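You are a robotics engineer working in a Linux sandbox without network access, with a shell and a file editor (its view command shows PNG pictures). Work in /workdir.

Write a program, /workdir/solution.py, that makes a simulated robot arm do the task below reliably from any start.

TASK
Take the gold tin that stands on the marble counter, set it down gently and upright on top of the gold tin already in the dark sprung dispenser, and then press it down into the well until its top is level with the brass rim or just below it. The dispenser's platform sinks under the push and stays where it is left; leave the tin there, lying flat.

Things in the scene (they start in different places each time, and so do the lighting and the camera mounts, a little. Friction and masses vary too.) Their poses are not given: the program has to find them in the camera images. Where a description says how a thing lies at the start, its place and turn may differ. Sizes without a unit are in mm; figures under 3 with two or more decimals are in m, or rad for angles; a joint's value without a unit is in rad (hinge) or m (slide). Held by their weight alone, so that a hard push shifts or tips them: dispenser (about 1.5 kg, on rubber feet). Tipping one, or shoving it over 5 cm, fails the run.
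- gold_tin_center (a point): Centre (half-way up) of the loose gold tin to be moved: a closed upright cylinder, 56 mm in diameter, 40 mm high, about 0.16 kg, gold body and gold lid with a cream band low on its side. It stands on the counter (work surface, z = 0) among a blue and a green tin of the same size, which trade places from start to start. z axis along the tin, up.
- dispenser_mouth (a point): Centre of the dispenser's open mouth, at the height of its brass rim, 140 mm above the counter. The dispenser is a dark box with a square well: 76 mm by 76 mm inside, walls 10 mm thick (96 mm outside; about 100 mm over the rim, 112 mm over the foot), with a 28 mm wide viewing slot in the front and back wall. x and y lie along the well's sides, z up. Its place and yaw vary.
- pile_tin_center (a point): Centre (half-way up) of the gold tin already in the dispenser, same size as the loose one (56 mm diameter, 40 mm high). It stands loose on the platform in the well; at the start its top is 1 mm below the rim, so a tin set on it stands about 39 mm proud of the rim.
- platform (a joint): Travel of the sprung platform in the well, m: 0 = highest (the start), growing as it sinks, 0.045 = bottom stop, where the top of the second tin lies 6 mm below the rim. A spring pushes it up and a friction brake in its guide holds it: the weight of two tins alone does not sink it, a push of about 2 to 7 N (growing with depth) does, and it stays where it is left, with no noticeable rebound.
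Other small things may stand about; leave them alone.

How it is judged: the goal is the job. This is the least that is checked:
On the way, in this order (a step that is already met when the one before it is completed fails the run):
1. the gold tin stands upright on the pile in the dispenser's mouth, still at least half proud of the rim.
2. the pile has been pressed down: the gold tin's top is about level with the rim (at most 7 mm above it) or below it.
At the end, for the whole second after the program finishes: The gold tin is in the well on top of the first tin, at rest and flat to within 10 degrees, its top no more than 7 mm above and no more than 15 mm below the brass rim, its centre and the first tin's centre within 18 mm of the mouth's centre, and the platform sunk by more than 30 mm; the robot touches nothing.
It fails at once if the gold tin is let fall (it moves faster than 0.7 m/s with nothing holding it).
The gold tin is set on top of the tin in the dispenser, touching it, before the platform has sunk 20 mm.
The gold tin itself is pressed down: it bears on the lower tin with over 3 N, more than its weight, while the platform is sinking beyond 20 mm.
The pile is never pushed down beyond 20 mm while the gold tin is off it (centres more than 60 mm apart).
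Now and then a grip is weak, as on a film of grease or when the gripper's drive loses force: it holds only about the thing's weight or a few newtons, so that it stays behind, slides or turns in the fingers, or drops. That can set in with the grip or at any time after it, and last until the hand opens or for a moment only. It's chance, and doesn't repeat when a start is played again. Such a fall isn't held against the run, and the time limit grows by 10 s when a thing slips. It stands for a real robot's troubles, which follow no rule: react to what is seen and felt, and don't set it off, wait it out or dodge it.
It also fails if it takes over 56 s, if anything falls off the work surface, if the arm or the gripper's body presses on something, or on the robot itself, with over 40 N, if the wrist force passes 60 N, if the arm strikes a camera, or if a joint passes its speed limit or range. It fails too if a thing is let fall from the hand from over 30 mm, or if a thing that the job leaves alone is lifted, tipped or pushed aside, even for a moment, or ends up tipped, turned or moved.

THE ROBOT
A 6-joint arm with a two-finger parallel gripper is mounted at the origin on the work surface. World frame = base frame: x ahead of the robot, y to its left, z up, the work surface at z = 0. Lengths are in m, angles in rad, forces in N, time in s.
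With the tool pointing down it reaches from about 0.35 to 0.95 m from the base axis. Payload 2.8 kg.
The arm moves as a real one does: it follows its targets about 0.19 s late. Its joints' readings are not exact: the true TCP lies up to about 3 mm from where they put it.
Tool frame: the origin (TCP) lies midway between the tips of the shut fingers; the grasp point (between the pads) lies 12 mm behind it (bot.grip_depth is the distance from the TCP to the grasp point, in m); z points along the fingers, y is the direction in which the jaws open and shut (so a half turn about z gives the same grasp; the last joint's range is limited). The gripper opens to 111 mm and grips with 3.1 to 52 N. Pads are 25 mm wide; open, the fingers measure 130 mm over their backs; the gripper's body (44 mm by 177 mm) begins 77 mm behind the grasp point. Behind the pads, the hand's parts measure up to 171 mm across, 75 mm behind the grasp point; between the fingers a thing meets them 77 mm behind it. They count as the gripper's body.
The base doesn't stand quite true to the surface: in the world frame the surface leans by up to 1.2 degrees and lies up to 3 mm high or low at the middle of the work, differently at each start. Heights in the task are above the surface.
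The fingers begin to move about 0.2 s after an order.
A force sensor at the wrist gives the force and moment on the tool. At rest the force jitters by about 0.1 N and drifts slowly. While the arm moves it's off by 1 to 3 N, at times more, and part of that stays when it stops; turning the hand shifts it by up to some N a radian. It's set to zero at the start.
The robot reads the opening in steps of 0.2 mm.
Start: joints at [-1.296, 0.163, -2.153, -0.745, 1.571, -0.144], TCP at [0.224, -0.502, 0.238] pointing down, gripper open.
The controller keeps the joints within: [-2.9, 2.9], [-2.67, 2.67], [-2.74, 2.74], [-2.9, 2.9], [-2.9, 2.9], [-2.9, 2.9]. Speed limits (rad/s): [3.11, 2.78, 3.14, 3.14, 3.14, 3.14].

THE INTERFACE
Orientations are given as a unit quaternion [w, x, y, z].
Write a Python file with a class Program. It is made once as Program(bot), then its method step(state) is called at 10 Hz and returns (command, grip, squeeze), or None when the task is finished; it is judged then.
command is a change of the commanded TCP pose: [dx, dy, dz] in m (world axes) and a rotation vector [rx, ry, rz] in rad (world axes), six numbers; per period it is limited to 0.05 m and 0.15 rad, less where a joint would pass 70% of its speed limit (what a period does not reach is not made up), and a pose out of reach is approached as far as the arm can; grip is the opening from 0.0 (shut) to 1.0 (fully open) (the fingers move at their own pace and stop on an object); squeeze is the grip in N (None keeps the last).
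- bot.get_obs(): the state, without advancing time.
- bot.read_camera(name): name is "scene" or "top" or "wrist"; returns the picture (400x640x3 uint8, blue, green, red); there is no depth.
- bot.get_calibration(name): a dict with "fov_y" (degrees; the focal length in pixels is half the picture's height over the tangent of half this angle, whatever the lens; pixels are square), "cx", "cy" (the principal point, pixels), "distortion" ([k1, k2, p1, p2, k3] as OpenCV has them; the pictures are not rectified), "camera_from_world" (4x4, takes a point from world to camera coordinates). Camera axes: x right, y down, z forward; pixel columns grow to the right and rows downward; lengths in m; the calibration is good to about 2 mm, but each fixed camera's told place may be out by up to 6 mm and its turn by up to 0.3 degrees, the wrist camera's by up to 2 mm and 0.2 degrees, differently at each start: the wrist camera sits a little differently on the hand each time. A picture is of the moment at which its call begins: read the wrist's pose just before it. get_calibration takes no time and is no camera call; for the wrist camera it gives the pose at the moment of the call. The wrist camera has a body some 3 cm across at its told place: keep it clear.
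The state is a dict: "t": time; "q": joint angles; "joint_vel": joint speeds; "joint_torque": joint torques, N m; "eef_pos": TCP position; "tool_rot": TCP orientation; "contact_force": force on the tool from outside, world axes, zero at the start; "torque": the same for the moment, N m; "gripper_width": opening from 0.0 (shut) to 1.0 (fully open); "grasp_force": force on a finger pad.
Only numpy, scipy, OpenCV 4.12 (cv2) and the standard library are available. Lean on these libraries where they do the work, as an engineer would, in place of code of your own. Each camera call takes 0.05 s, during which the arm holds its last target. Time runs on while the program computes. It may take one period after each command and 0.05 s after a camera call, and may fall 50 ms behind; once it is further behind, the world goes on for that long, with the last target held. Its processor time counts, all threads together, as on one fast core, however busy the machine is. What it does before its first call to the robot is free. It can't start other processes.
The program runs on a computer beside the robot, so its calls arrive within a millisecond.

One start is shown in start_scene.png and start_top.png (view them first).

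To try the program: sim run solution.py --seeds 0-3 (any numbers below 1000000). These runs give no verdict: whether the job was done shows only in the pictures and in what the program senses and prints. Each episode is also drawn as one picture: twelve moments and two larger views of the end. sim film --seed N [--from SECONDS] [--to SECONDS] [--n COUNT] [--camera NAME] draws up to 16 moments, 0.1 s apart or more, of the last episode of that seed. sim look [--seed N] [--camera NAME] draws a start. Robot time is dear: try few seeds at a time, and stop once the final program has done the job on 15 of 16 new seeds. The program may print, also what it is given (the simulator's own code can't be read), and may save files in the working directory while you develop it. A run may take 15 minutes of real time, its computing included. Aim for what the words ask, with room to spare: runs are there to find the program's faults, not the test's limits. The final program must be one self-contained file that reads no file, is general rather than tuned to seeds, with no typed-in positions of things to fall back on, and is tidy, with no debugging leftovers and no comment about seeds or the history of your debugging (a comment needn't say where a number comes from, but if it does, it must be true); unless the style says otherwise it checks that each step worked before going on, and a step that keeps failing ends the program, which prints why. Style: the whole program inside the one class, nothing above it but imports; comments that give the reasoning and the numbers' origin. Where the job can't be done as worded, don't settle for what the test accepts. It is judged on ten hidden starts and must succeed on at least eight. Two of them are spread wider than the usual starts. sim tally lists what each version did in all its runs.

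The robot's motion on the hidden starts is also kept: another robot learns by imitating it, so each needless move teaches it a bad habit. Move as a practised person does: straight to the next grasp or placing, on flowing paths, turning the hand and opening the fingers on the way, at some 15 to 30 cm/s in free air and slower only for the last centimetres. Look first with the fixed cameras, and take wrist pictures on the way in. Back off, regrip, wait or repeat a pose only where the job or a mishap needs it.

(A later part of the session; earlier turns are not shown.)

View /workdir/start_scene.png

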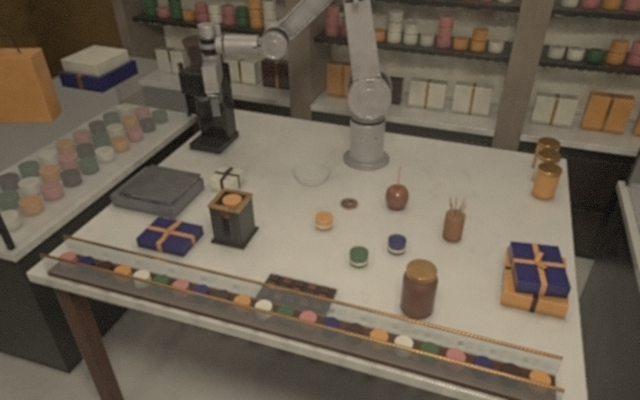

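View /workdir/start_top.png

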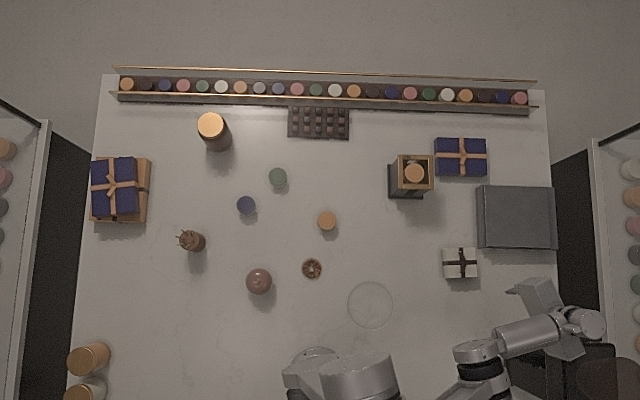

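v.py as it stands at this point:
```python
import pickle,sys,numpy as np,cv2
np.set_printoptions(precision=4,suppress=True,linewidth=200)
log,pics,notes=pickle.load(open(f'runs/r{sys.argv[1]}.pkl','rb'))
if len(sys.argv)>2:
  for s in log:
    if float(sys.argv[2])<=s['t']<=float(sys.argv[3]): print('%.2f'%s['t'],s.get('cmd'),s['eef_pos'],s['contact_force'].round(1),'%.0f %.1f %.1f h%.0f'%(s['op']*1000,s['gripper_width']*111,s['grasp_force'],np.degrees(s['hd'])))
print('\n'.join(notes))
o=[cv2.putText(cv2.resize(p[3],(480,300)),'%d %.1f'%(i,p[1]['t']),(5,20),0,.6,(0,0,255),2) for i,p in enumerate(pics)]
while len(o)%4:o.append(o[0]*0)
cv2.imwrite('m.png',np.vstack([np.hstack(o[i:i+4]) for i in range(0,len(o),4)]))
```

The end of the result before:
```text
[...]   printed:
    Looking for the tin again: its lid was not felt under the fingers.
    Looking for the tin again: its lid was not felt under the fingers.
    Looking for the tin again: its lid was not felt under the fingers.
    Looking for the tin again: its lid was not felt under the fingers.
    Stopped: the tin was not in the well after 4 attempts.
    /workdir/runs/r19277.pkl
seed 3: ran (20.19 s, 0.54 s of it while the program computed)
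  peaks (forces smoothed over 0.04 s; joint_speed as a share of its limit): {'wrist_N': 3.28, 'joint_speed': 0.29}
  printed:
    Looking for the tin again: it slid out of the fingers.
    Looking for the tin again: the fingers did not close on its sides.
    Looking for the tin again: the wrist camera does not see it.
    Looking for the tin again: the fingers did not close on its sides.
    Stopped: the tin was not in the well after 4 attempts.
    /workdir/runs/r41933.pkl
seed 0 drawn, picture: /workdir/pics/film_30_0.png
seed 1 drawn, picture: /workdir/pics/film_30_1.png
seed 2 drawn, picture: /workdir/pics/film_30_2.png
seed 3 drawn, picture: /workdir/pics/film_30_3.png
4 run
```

```bash
cd /workdir; for r in 31148 53750 19277 41933; do python3 v.py $r | cut -c1-150 | tail -22; echo; done; python3 - <<'E'
import cv2,numpy as np
cv2.imwrite('m.png',np.vstack([cv2.imread(f'pics/film_30_{i}.png')[675:] for i in range(4)]))
E
```

View /workdir/m.png

```text
2.19 rim guess [ 0.466  -0.166   0.14   -0.5236] -> [ 0.4605 -0.1693  0.1418 -0.4891] [62 94] tcp [ 0.3973 -0.1452  0.2422]
3.84 lid guess [0.624 0.327 0.04  0.   ] -> [0.6185 0.3194 0.0477 0.    ] [47 48] tcp [0.5948 0.2678 0.2311]
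4.29 lid guess [0.6185 0.3194 0.0477 0.    ] -> [ 0.6182  0.3207  0.0472 -0.    ] [48 48] tcp [0.6191 0.3189 0.1434]
5.94 lid guess [0.6183 0.3207 0.0623 0.    ] -> [ 0.6167  0.3218  0.0607 -0.    ] [23 23] tcp [0.6182 0.3204 0.0402]

4.95 lid guess [0.468  0.1201 0.057  0.    ] -> [0.4681 0.1205 0.0567 0.    ] [23 23] tcp [0.4682 0.1196 0.0353]
5.80 lid guess [0.5322 0.0497 0.2218 0.    ] -> [ 0.5318  0.0502  0.2213 -0.    ] [22 22] tcp [0.5322 0.0491 0.2001]
5.80 rim guess [ 0.605  -0.045   0.14    0.4363] -> [ 0.6081 -0.0556  0.1404  0.4457] [51 54] tcp [0.5322 0.0491 0.2001]
6.15 rim guess [ 0.6081 -0.0556  0.1404  0.4457] -> [ 0.6091 -0.0573  0.1389  0.4432] [70 74] tcp [ 0.5857 -0.0172  0.197 ]
7.20 lid guess [ 0.6091 -0.0573  0.1759  0.    ] -> [ 0.5999 -0.061   0.176  -0.    ] [18 37] tcp [ 0.6095 -0.0582  0.1651]
7.35 lid guess [ 0.6091 -0.0573  0.1759  0.    ] -> [ 0.6018 -0.0628  0.176  -0.    ] [20 42] tcp [ 0.6095 -0.0582  0.1652]
7.40 lid guess [ 0.6018 -0.0628  0.176   0.    ] -> None [17 38] tcp [ 0.6096 -0.0583  0.1652]
8.45 lid guess [ 0.6091 -0.0573  0.1759  0.    ] -> [ 0.611  -0.074   0.1759 -0.    ] [23 48] tcp [ 0.6095 -0.0582  0.2155]
8.60 lid guess [ 0.6091 -0.0573  0.1759  0.    ] -> [ 0.6115 -0.0737  0.1757  0.    ] [23 48] tcp [ 0.6092 -0.0582  0.2155]
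8.65 lid guess [ 0.6115 -0.0737  0.1757  0.    ] -> [ 0.6135 -0.0733  0.1758  0.    ] [24 48] tcp [ 0.6093 -0.0582  0.2157]
8.80 rim guess [ 0.6091 -0.0573  0.1389  0.4432] -> [ 0.6097 -0.058   0.1393  0.4378] [82 91] tcp [ 0.6095 -0.0584  0.2163]
12.45 lid guess [ 0.6097 -0.058   0.1763  0.    ] -> None [15 40] tcp [ 0.6131 -0.0738  0.2148]
12.45 lid guess [ 0.6097 -0.058   0.1683  0.    ] -> [ 0.6089 -0.0707  0.1679 -0.    ] [27 48] tcp [ 0.6131 -0.0738  0.2148]
12.66 lid guess [ 0.6097 -0.058   0.1763  0.    ] -> [ 0.5948 -0.0626  0.1765 -0.    ] [22 48] tcp [ 0.6133 -0.0739  0.2154]
12.81 lid guess [ 0.6097 -0.058   0.1763  0.    ] -> None [18 48] tcp [ 0.6135 -0.0739  0.216 ]
12.81 lid guess [ 0.6097 -0.058   0.1683  0.    ] -> [ 0.6129 -0.0702  0.1678  0.    ] [25 48] tcp [ 0.6135 -0.0739  0.216 ]
12.96 lid guess [ 0.6097 -0.058   0.1763  0.    ] -> [ 0.5908 -0.0637  0.1765 -0.    ] [18 40] tcp [ 0.6136 -0.0739  0.2163]
13.11 lid guess [ 0.6097 -0.058   0.1763  0.    ] -> None [20 45] tcp [ 0.6136 -0.0739  0.2163]
13.11 lid guess [ 0.6097 -0.058   0.1683  0.    ] -> [ 0.6094 -0.0728  0.1679  0.    ] [22 48] tcp [ 0.6136 -0.0739  0.2163]
13.26 lid guess [ 0.6097 -0.058   0.1763  0.    ] -> [ 0.5931 -0.0633  0.1766 -0.    ] [21 46] tcp [ 0.6136 -0.0739  0.2164]
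13.41 lid guess [ 0.6097 -0.058   0.1763  0.    ] -> [ 0.5898 -0.0643  0.1764 -0.    ] [19 41] tcp [ 0.6136 -0.0739  0.2164]
13.46 lid guess [ 0.5898 -0.0643  0.1764  0.    ] -> None [16 38] tcp [ 0.6137 -0.074   0.2165]

2.43 rim guess [ 0.522  -0.103   0.14   -0.0873] -> [ 0.5137 -0.1054  0.1393 -0.1231] [71 95] tcp [ 0.4939 -0.1044  0.2429]
2.98 lid guess [0.618 0.075 0.04  0.   ] -> [0.6085 0.0685 0.0443 0.    ] [47 48] tcp [0.5778 0.0202 0.2302]
3.53 lid guess [0.6085 0.0685 0.0443 0.    ] -> [ 0.6086  0.0702  0.0412 -0.    ] [48 48] tcp [0.6116 0.0691 0.119 ]
5.08 lid guess [0.6095 0.0704 0.0569 0.    ] -> [0.6079 0.0705 0.056  0.    ] [23 23] tcp [0.6094 0.0705 0.0353]
5.93 lid guess [ 0.5686 -0.0118  0.2206  0.    ] -> [ 0.568  -0.011   0.2196 -0.    ] [23 23] tcp [ 0.5699 -0.0111  0.1989]
5.93 rim guess [ 0.5137 -0.1054  0.1393 -0.1231] -> [ 0.514  -0.1048  0.1385 -0.1196] [77 96] tcp [ 0.5699 -0.0111  0.1989]
6.28 rim guess [ 0.514  -0.1048  0.1385 -0.1196] -> [ 0.5137 -0.1059  0.1382 -0.1217] [54 59] tcp [ 0.532  -0.0774  0.191 ]
7.53 lid guess [ 0.5137 -0.1059  0.1822  0.    ] -> [ 0.5108 -0.1125  0.1818  0.    ] [27 40] tcp [ 0.5153 -0.1055  0.1916]
10.78 lid guess [ 0.5137 -0.1059  0.1752  0.    ] -> [ 0.5087 -0.1109  0.1751 -0.    ] [42 48] tcp [ 0.5101 -0.1126  0.2199]
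10.98 lid guess [ 0.5137 -0.1059  0.1752  0.    ] -> [ 0.5091 -0.1108  0.175   0.    ] [36 48] tcp [ 0.5104 -0.1128  0.221 ]
14.63 lid guess [ 0.5137 -0.1059  0.1752  0.    ] -> [ 0.5204 -0.103   0.175   0.    ] [42 48] tcp [ 0.5083 -0.1108  0.2131]
14.78 lid guess [ 0.5137 -0.1059  0.1752  0.    ] -> [ 0.5206 -0.1031  0.1749  0.    ] [43 48] tcp [ 0.5086 -0.1109  0.2139]
18.43 lid guess [ 0.5137 -0.1059  0.1752  0.    ] -> [ 0.5224 -0.1023  0.1749  0.    ] [38 48] tcp [ 0.5199 -0.1034  0.2133]
18.58 lid guess [ 0.5137 -0.1059  0.1752  0.    ] -> [ 0.5225 -0.1022  0.1749 -0.    ] [38 48] tcp [ 0.5201 -0.1034  0.214 ]
18.63 lid guess [ 0.5225 -0.1022  0.1749  0.    ] -> [ 0.5225 -0.1022  0.1747 -0.    ] [41 48] tcp [ 0.5202 -0.1035  0.2142]
18.78 rim guess [ 0.5137 -0.1059  0.1382 -0.1217] -> [ 0.5142 -0.1063  0.1403 -0.117 ] [65 92] tcp [ 0.5204 -0.1036  0.2147]
20.03 rim guess [ 0.5142 -0.1063  0.1403 -0.117 ] -> [ 0.5138 -0.1057  0.139  -0.124 ] [33 40] tcp [ 0.5231 -0.1027  0.153 ]
22.63 lid guess [ 0.5138 -0.1057  0.1702  0.    ] -> [ 0.5116 -0.1074  0.1699  0.    ] [31 41] tcp [ 0.5141 -0.1067  0.1796]

2.62 lid guess [0.549 0.045 0.04  0.   ] -> [ 0.5487  0.0441  0.0421 -0.    ] [48 48] tcp [ 0.5089 -0.0174  0.2325]
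3.17 lid guess [0.5487 0.0441 0.0421 0.    ] -> [0.5491 0.0461 0.0401 0.    ] [48 48] tcp [0.5506 0.0434 0.1233]
4.82 lid guess [0.5507 0.0462 0.0566 0.    ] -> None [26 41] tcp [0.5507 0.0462 0.0347]
10.59 lid guess [ 0.569 -0.312  0.177  0.   ] -> [ 0.5428 -0.3293  0.1771  0.    ] [24 48] tcp [ 0.341  -0.4306  0.3007]
10.74 lid guess [ 0.569 -0.312  0.177  0.   ] -> None [21 48] tcp [ 0.341  -0.4311  0.3009]
10.74 lid guess [ 0.569 -0.312  0.169  0.   ] -> [ 0.5383 -0.3319  0.1689  0.    ] [34 48] tcp [ 0.341  -0.4311  0.3009]
10.89 lid guess [ 0.569 -0.312  0.177  0.   ] -> [ 0.5434 -0.3292  0.1771 -0.    ] [26 48] tcp [ 0.3411 -0.4313  0.3008]
11.04 lid guess [ 0.569 -0.312  0.177  0.   ] -> [ 0.5429 -0.3299  0.1771 -0.    ] [22 48] tcp [ 0.341  -0.4314  0.3007]
11.09 rim guess [ 0.569  -0.312   0.14    0.0873] -> [ 0.5591 -0.3175  0.1435  0.0797] [65 96] tcp [ 0.341  -0.4314  0.3006]
12.14 lid guess [ 0.5429 -0.3299  0.1771  0.    ] -> [ 0.555  -0.3251  0.177   0.    ] [23 43] tcp [ 0.5031 -0.3522  0.2806]
12.39 lid guess [ 0.555  -0.3251  0.177   0.    ] -> [ 0.565  -0.3267  0.1768 -0.    ] [26 48] tcp [ 0.5391 -0.3379  0.2439]
15.84 lid guess [ 0.5591 -0.3175  0.1805  0.    ] -> [ 0.5598 -0.3294  0.1805 -0.    ] [23 48] tcp [ 0.5646 -0.327   0.2158]
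15.99 lid guess [ 0.5591 -0.3175  0.1805  0.    ] -> [ 0.561  -0.3249  0.1805  0.    ] [25 48] tcp [ 0.5647 -0.3271  0.2162]
16.14 lid guess [ 0.5591 -0.3175  0.1805  0.    ] -> [ 0.5615 -0.3308  0.1803  0.    ] [24 48] tcp [ 0.5648 -0.3271  0.2168]
16.29 lid guess [ 0.5591 -0.3175  0.1805  0.    ] -> [ 0.5615 -0.3244  0.1805  0.    ] [25 48] tcp [ 0.5649 -0.3272  0.2172]
16.44 lid guess [ 0.5591 -0.3175  0.1805  0.    ] -> [ 0.5699 -0.3318  0.1804  0.    ] [28 48] tcp [ 0.5649 -0.3272  0.2173]
16.59 lid guess [ 0.5591 -0.3175  0.1805  0.    ] -> [ 0.5713 -0.3302  0.1804 -0.    ] [23 48] tcp [ 0.565  -0.3272  0.2173]
16.64 lid guess [ 0.5713 -0.3302  0.1804  0.    ] -> None [20 48] tcp [ 0.565  -0.3272  0.2174]
16.79 lid guess [ 0.5591 -0.3175  0.1805  0.    ] -> [ 0.5625 -0.3324  0.1805 -0.    ] [25 48] tcp [ 0.565  -0.3273  0.2174]
16.94 lid guess [ 0.5591 -0.3175  0.1805  0.    ] -> [ 0.5659 -0.3329  0.1806 -0.    ] [25 48] tcp [ 0.565  -0.3272  0.2174]
16.99 lid guess [ 0.5659 -0.3329  0.1806  0.    ] -> [ 0.5621 -0.3241  0.1806 -0.    ] [29 48] tcp [ 0.565  -0.3272  0.2174]
17.14 rim guess [ 0.5591 -0.3175  0.1435  0.0797] -> [ 0.5665 -0.313   0.1395  0.0768] [70 91] tcp [ 0.565  -0.3272  0.2174]
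```

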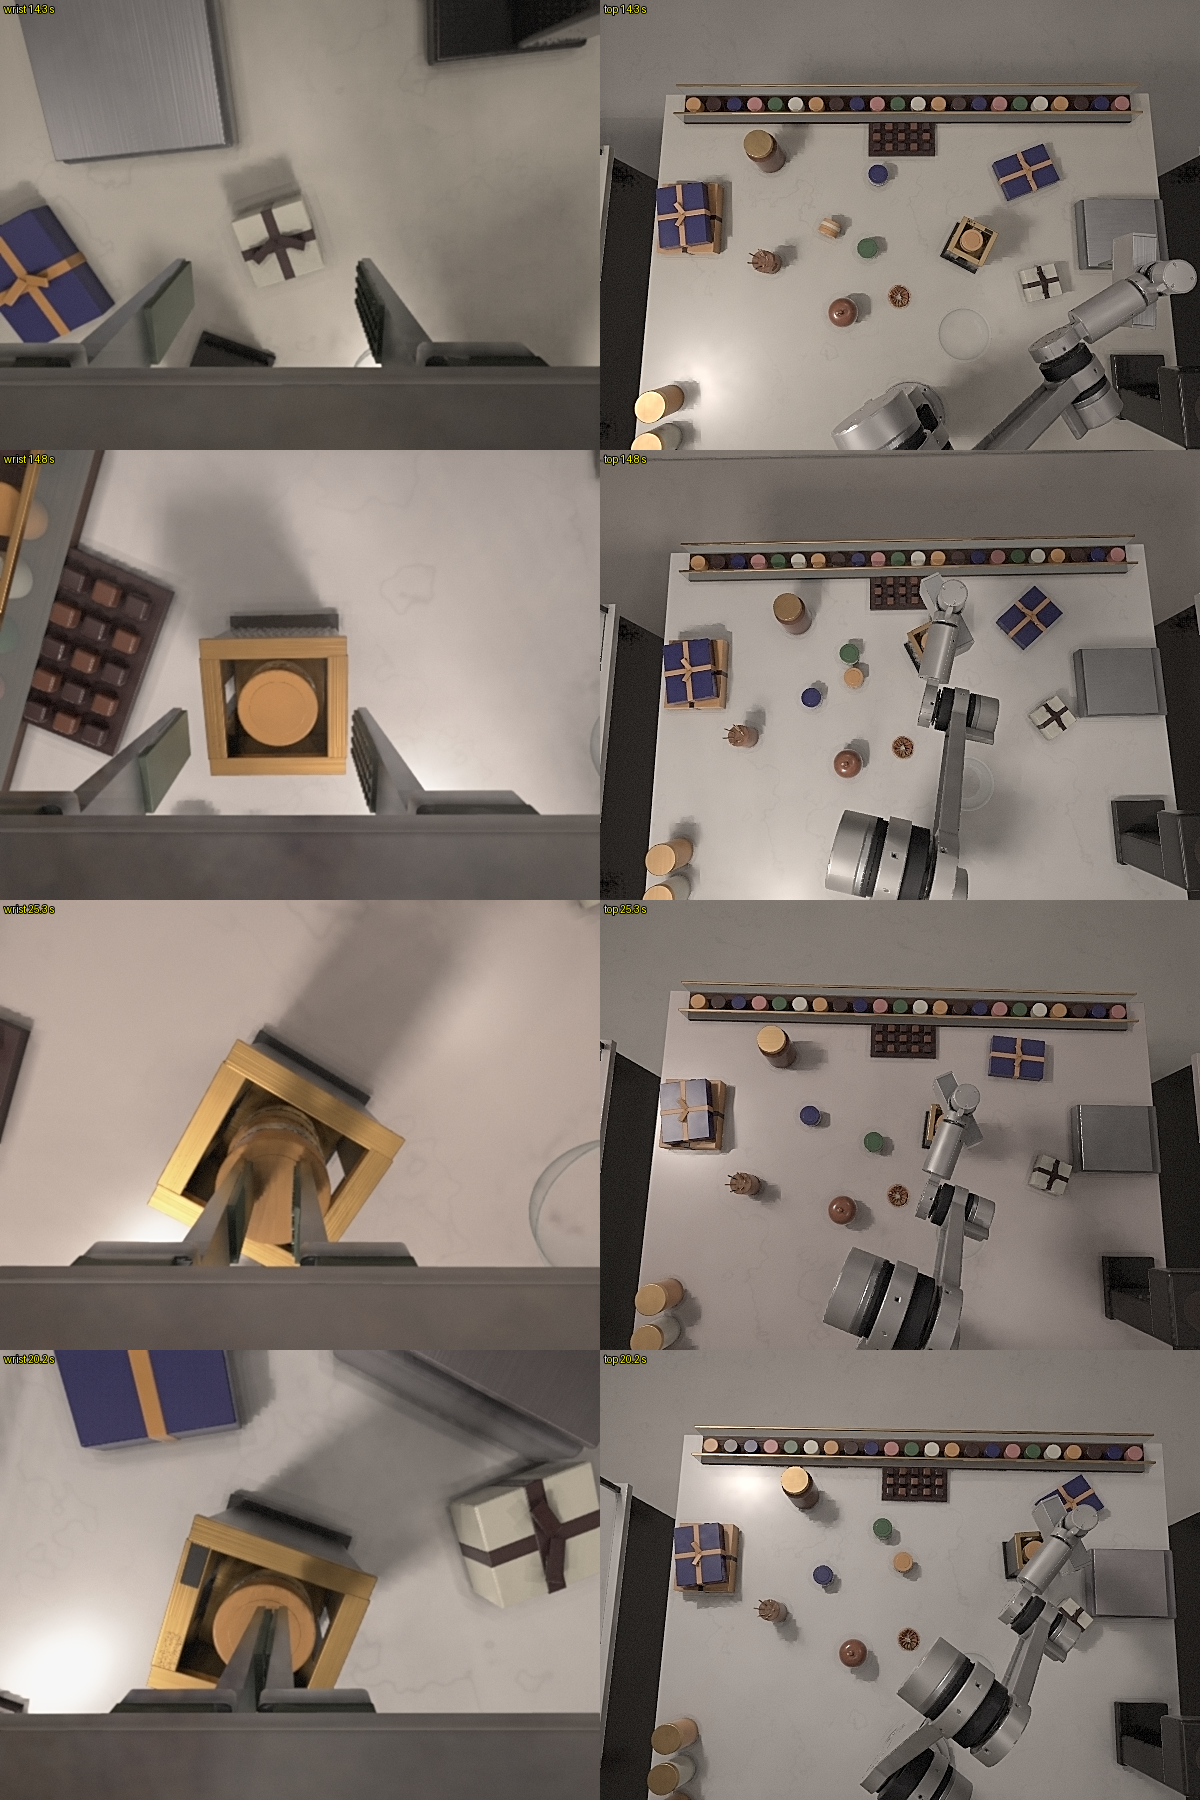

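```bash
cd /workdir; python3 v.py 19277 6.2 10 | grep -v guess;python3 v.py 19277 22 25 | grep -v guess; python3 v.py 41933 4.4 8 | grep -v guess
```

View /workdir/m.png

```text
6.28 [ 0.5153 -0.1051  0.1665] [ 0.532  -0.0774  0.191 ] [-0.4 -1.3 -1.9] 58 55.5 25.0 h-66
6.43 [ 0.5153 -0.1051  0.1616] [ 0.523  -0.0951  0.1865] [ 0.2 -0.4 -0.2] 58 57.0 0.0 h-66
6.53 [ 0.5153 -0.1051  0.1606] [ 0.5204 -0.1013  0.1805] [ 2.1 -1.1  0.4] 0 57.9 0.0 h-66
6.63 [ 0.5153 -0.1051  0.1606] [ 0.5176 -0.1037  0.1701] [0.4 1.3 6.2] 78 57.9 4.1 h-66
6.73 [ 0.5153 -0.1051  0.1606] [ 0.5165 -0.1047  0.1635] [2.3 0.6 2.4] 78 57.9 1.8 h-66
6.83 [ 0.5153 -0.1051  0.1641] [ 0.516  -0.105   0.1617] [2.2 0.8 3.2] 78 50.4 2.0 h-66
6.93 [ 0.5153 -0.1051  0.1741] [ 0.5156 -0.1051  0.1614] [0.9 0.2 2. ] 78 58.1 0.8 h-66
7.03 [ 0.5153 -0.1051  0.1833] [ 0.5156 -0.1054  0.1616] [0.3 0.2 0.1] 78 69.9 0.0 h-66
7.13 [ 0.5153 -0.1051  0.189 ] [ 0.5121 -0.1043  0.1627] [ 1.1 -0.1 -0.5] 20 76.9 0.0 h-66
7.23 [ 0.5153 -0.1051  0.1912] [ 0.512  -0.1043  0.172 ] [-0.3 -0.2  0.4] 20 77.8 0.0 h-66
7.33 [ 0.5153 -0.1051  0.1912] [ 0.5146 -0.1052  0.184 ] [-0.5  0.4 -0.2] 20 78.0 0.0 h-66
7.43 [ 0.5153 -0.1051  0.1912] [ 0.5154 -0.1056  0.1904] [ 0.  -0.8  0.7] 20 70.3 0.0 h-66
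7.53 [ 0.5135 -0.108   0.1912] [ 0.5153 -0.1055  0.1916] [ 0.1 -0.3  0.2] 20 58.6 0.0 h-66
7.68 [ 0.5113 -0.1117  0.1912] [ 0.515  -0.1054  0.1913] [ 0.1 -0.3 -0.1] 20 40.2 0.0 h-66
7.78 [ 0.5108 -0.1125  0.1912] [ 0.5146 -0.107   0.1912] [-0.8  0.1 -0.7] 20 28.1 0.0 h-66
7.88 [ 0.5108 -0.1125  0.1892] [ 0.5141 -0.1102  0.1921] [-0.5 -1.1  0.1] 20 21.0 0.0 h-66
7.98 [ 0.5108 -0.1125  0.1872] [ 0.5138 -0.1128  0.1935] [-0.2 -0.1  0.5] 20 20.1 0.0 h-66
8.08 [ 0.5108 -0.1125  0.1852] [ 0.5129 -0.1135  0.1929] [-0.1  0.3  0.8] 20 20.1 0.0 h-66
8.18 [ 0.5108 -0.1125  0.1832] [ 0.5114 -0.1131  0.1918] [-0.1 -0.6  0.1] 20 19.9 0.0 h-66
8.28 [ 0.5108 -0.1125  0.1812] [ 0.5118 -0.1133  0.1911] [-0.3 -0.1  0.4] 20 19.9 0.0 h-66
8.38 [ 0.5108 -0.1125  0.1792] [ 0.5114 -0.1131  0.1878] [ 0.1 -0.2  0.3] 20 19.9 0.0 h-66
8.48 [ 0.5108 -0.1125  0.1772] [ 0.511  -0.113   0.1841] [ 0.9 -0.7 -0.1] 20 19.9 0.0 h-66
8.58 [ 0.5108 -0.1125  0.1752] [ 0.5109 -0.1129  0.1814] [ 0.2 -0.6 -0.8] 20 19.9 0.0 h-66
8.68 [ 0.5108 -0.1125  0.1732] [ 0.5109 -0.1129  0.1794] [ 0.3 -0.1  0.1] 20 19.9 0.0 h-66
8.78 [ 0.5108 -0.1125  0.1712] [ 0.5109 -0.113   0.1774] [ 0.  -0.5 -0.2] 20 19.9 0.0 h-66
8.88 [ 0.5108 -0.1125  0.1692] [ 0.5109 -0.113   0.1754] [ 0.  -0.2  0.1] 20 19.9 0.0 h-66
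8.98 [ 0.5108 -0.1125  0.1672] [ 0.5109 -0.1129  0.1733] [-0.  -0.3  0.1] 20 19.9 0.0 h-66
9.08 [ 0.5108 -0.1125  0.1652] [ 0.5109 -0.1129  0.1714] [ 0.2 -0.2 -0.2] 20 19.9 0.0 h-66
9.18 [ 0.5108 -0.1125  0.1652] [ 0.5109 -0.1129  0.1693] [ 0.4 -0.3 -0.5] 78 19.9 0.0 h-66
9.28 [ 0.5108 -0.1125  0.1652] [ 0.5109 -0.1129  0.1673] [ 0.3 -0.7 -0.2] 78 19.9 0.0 h-66
9.38 [ 0.5108 -0.1125  0.1652] [ 0.5107 -0.1129  0.1659] [-0.3 -0.3  0.3] 78 19.9 0.0 h-66
9.48 [ 0.5108 -0.1125  0.1652] [ 0.5108 -0.1129  0.1657] [-0.3 -0.   0.1] 78 27.6 0.0 h-66
9.58 [ 0.5108 -0.1125  0.1652] [ 0.5109 -0.1129  0.1659] [ 0.1 -0.3  0.1] 78 39.4 0.0 h-66
9.68 [ 0.5108 -0.1125  0.1652] [ 0.5109 -0.113   0.1659] [-0.  -0.2  0.3] 78 51.5 0.0 h-66
9.78 [ 0.5108 -0.1125  0.1652] [ 0.5109 -0.1129  0.1658] [-0.1 -0.3  0.2] 78 63.9 0.0 h-66
9.88 [ 0.5108 -0.1125  0.1687] [ 0.5109 -0.1129  0.1659] [-0.1 -0.1  0.2] 78 75.2 0.0 h-66
9.98 [ 0.5108 -0.1125  0.1792] [ 0.5109 -0.113   0.1658] [-0.3 -0.2  0.2] 78 77.6 0.0 h-66
22.03 [ 0.5141 -0.1064  0.162 ] [ 0.5142 -0.1068  0.1492] [ 0.2 -0.5  0.2] 78 62.8 0.0 h-66
22.13 [ 0.5141 -0.1064  0.1713] [ 0.5141 -0.1067  0.1492] [ 0.5 -0.9  0.8] 78 74.1 0.0 h-66
22.23 [ 0.5141 -0.1064  0.177 ] [ 0.5105 -0.1054  0.1499] [-0.1 -0.9 -1.1] 20 77.6 0.0 h-66
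22.33 [ 0.5141 -0.1064  0.1792] [ 0.5107 -0.1054  0.1595] [ 0.5 -0.3  0.7] 20 78.0 0.0 h-66
22.43 [ 0.5141 -0.1064  0.1792] [ 0.5134 -0.1064  0.1718] [-0.3 -0.4  0.5] 20 78.0 0.0 h-66
22.53 [ 0.5141 -0.1064  0.1792] [ 0.5143 -0.1068  0.1784] [ 0.2 -0.6  0.1] 20 70.3 0.0 h-66
22.63 [ 0.5141 -0.1064  0.1772] [ 0.5141 -0.1067  0.1796] [-0.1 -0.3  0.1] 20 58.6 0.0 h-66
22.78 [ 0.5141 -0.1064  0.1752] [ 0.5139 -0.1067  0.1793] [-0.4 -0.5  0.2] 20 40.2 0.0 h-66
22.88 [ 0.5141 -0.1064  0.1732] [ 0.514  -0.1066  0.1794] [ 0.  -0.4 -0.1] 20 28.1 0.0 h-66
22.98 [ 0.5141 -0.1064  0.1712] [ 0.514  -0.1067  0.1791] [-0.5  0.  -0.5] 20 21.0 0.0 h-66
23.08 [ 0.5141 -0.1064  0.1692] [ 0.5155 -0.1072  0.1785] [-0.1 -0.  -0.2] 20 20.1 0.0 h-66
23.18 [ 0.5141 -0.1064  0.1672] [ 0.5165 -0.1076  0.1762] [ 0.5 -0.3  0.3] 20 20.1 0.0 h-66
23.28 [ 0.5141 -0.1064  0.1652] [ 0.5163 -0.1075  0.1733] [-0.5 -0.1  0.5] 20 19.9 0.0 h-66
23.38 [ 0.5141 -0.1064  0.1632] [ 0.5153 -0.1071  0.1702] [0.2 0.6 0.2] 20 19.9 0.0 h-66
23.48 [ 0.5141 -0.1064  0.1612] [ 0.5148 -0.107   0.1678] [ 0.1 -0.1  0.2] 20 19.9 0.0 h-66
23.58 [ 0.5141 -0.1064  0.1592] [ 0.5146 -0.1069  0.1657] [ 0.3 -0.5  0.5] 20 19.9 0.0 h-66
23.68 [ 0.5141 -0.1064  0.1572] [ 0.5145 -0.1068  0.1636] [ 0.4 -0.   0.4] 20 19.9 0.0 h-66
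23.78 [ 0.5141 -0.1064  0.1552] [ 0.5144 -0.1068  0.1615] [ 0.1 -0.2  0.9] 20 19.9 0.0 h-66
23.88 [ 0.5141 -0.1064  0.1532] [ 0.5143 -0.1068  0.1594] [ 0.3 -0.2  0.4] 20 19.9 0.0 h-66
23.98 [ 0.5141 -0.1064  0.1532] [ 0.5146 -0.1069  0.1577] [-1.5  0.2  4.1] 20 19.9 1.9 h-66
4.42 [0.5491 0.0461 0.0206] [0.5494 0.0463 0.0182] [-1.1 -0.1  2.8] 0 55.7 25.0 h-66
4.52 [0.5491 0.0461 0.0311] [0.5494 0.0463 0.0183] [-1.3 -0.1  2.9] 0 55.7 25.0 h-66
4.62 [0.5491 0.0461 0.0486] [0.5495 0.0463 0.0184] [-0.7 -0.1 -1.2] 0 55.9 7.1 h-66
4.72 [0.5491 0.046  0.0731] [0.5487 0.0463 0.0215] [-0.1  0.8 -2.4] 0 55.9 6.8 h-66
4.82 [0.5494 0.0413 0.1147] [0.5507 0.0462 0.0347] [-0.7  0.7 -2.4] 0 55.5 6.7 h-66
4.97 [0.5494 0.0413 0.1147] [0.5544 0.046  0.0655] [-0.1 -0.1 -0.5] 78 20.3 0.0 h-66
5.07 [0.5494 0.0413 0.1147] [0.5518 0.0457 0.0865] [ 1.7 -1.3 -0.8] 78 3.1 0.0 h-66
5.17 [0.5494 0.0413 0.1147] [0.5528 0.0444 0.1092] [ 0.6 -0.8  0.9] 78 0.4 0.0 h-66
5.27 [0.5494 0.0413 0.1147] [0.5518 0.0436 0.1163] [ 0.6 -0.3 -0.1] 78 8.0 0.0 h-66
5.37 [0.5494 0.0413 0.1147] [0.5497 0.0426 0.1145] [ 0.5 -0.  -0.3] 78 19.9 0.0 h-66
5.47 [0.5494 0.0413 0.1147] [0.549  0.0418 0.1137] [ 0.   0.  -0.5] 78 32.1 0.0 h-66
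5.57 [0.5494 0.0413 0.1147] [0.5487 0.0413 0.1134] [ 0.4 -0.1 -0.3] 78 44.4 0.0 h-66
5.67 [0.5494 0.0413 0.1147] [0.5485 0.0411 0.1133] [ 0.1 -0.2 -0. ] 78 56.6 0.0 h-66
5.77 [0.5494 0.0413 0.1182] [0.5485 0.041  0.1132] [ 0.2  0.1 -0. ] 78 69.0 0.0 h-66
6.29 [0.5494 0.0413 0.1287] [0.5497 0.0408 0.1155] [ 0.1  0.2 -0.1] 78 78.0 0.0 h-66
6.39 [0.5494 0.0413 0.1462] [0.5491 0.0408 0.1164] [ 0.2  0.4 -1.2] 78 78.0 0.0 h-66
6.49 [0.5494 0.0413 0.1707] [0.5485 0.0408 0.1216] [-0.2 -0.3 -1.1] 78 78.0 0.0 h-66
6.59 [0.5494 0.0413 0.1985] [0.5486 0.0408 0.1337] [0.3 0.3 0.6] 78 78.0 0.0 h-66
6.69 [0.5494 0.0413 0.2234] [0.549  0.0408 0.1526] [ 0.   1.9 -1.8] 78 78.0 0.0 h-66
6.79 [0.5494 0.0413 0.2448] [0.5498 0.0408 0.1774] [ 1.1  0.2 -2.4] 78 78.0 0.0 h-66
6.89 [0.5494 0.0413 0.2627] [0.5507 0.0407 0.2044] [ 0.4 -0.7 -2.4] 78 78.0 0.0 h-66
6.99 [0.5494 0.0413 0.2771] [0.5509 0.0407 0.2291] [ 2.  -0.  -1.6] 78 78.0 0.0 h-66
7.09 [0.5494 0.0413 0.288 ] [0.5507 0.0407 0.2499] [1.6 0.3 0.3] 78 78.0 0.0 h-66
7.19 [0.5494 0.0413 0.2954] [0.5503 0.0407 0.267 ] [-0.1 -0.7 -0.5] 78 78.0 0.0 h-66
7.29 [0.5494 0.0413 0.2993] [0.5501 0.0407 0.2805] [-0.6 -0.7 -0.5] 78 78.0 0.0 h-66
7.39 [0.5494 0.0413 0.3   ] [0.5498 0.0408 0.2907] [-0.5 -0.4 -0.7] 78 78.0 0.0 h-66
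7.49 [0.5494 0.0413 0.3   ] [0.5497 0.0407 0.297 ] [ 0.5 -0.3  0.1] 78 78.0 0.0 h-66
7.59 [0.5494 0.0413 0.3   ] [0.5495 0.0408 0.2994] [-0.  -0.4 -0.3] 78 78.0 0.0 h-66
7.69 [0.5479 0.0381 0.3   ] [0.5493 0.0408 0.2997] [-0.1 -0.3 -0.6] 78 78.0 0.0 h-66
7.99 [0.5437 0.0285 0.3   ] [0.5493 0.0408 0.2999] [-0.   0.2 -0.6] 78 78.0 0.0 h-66
```

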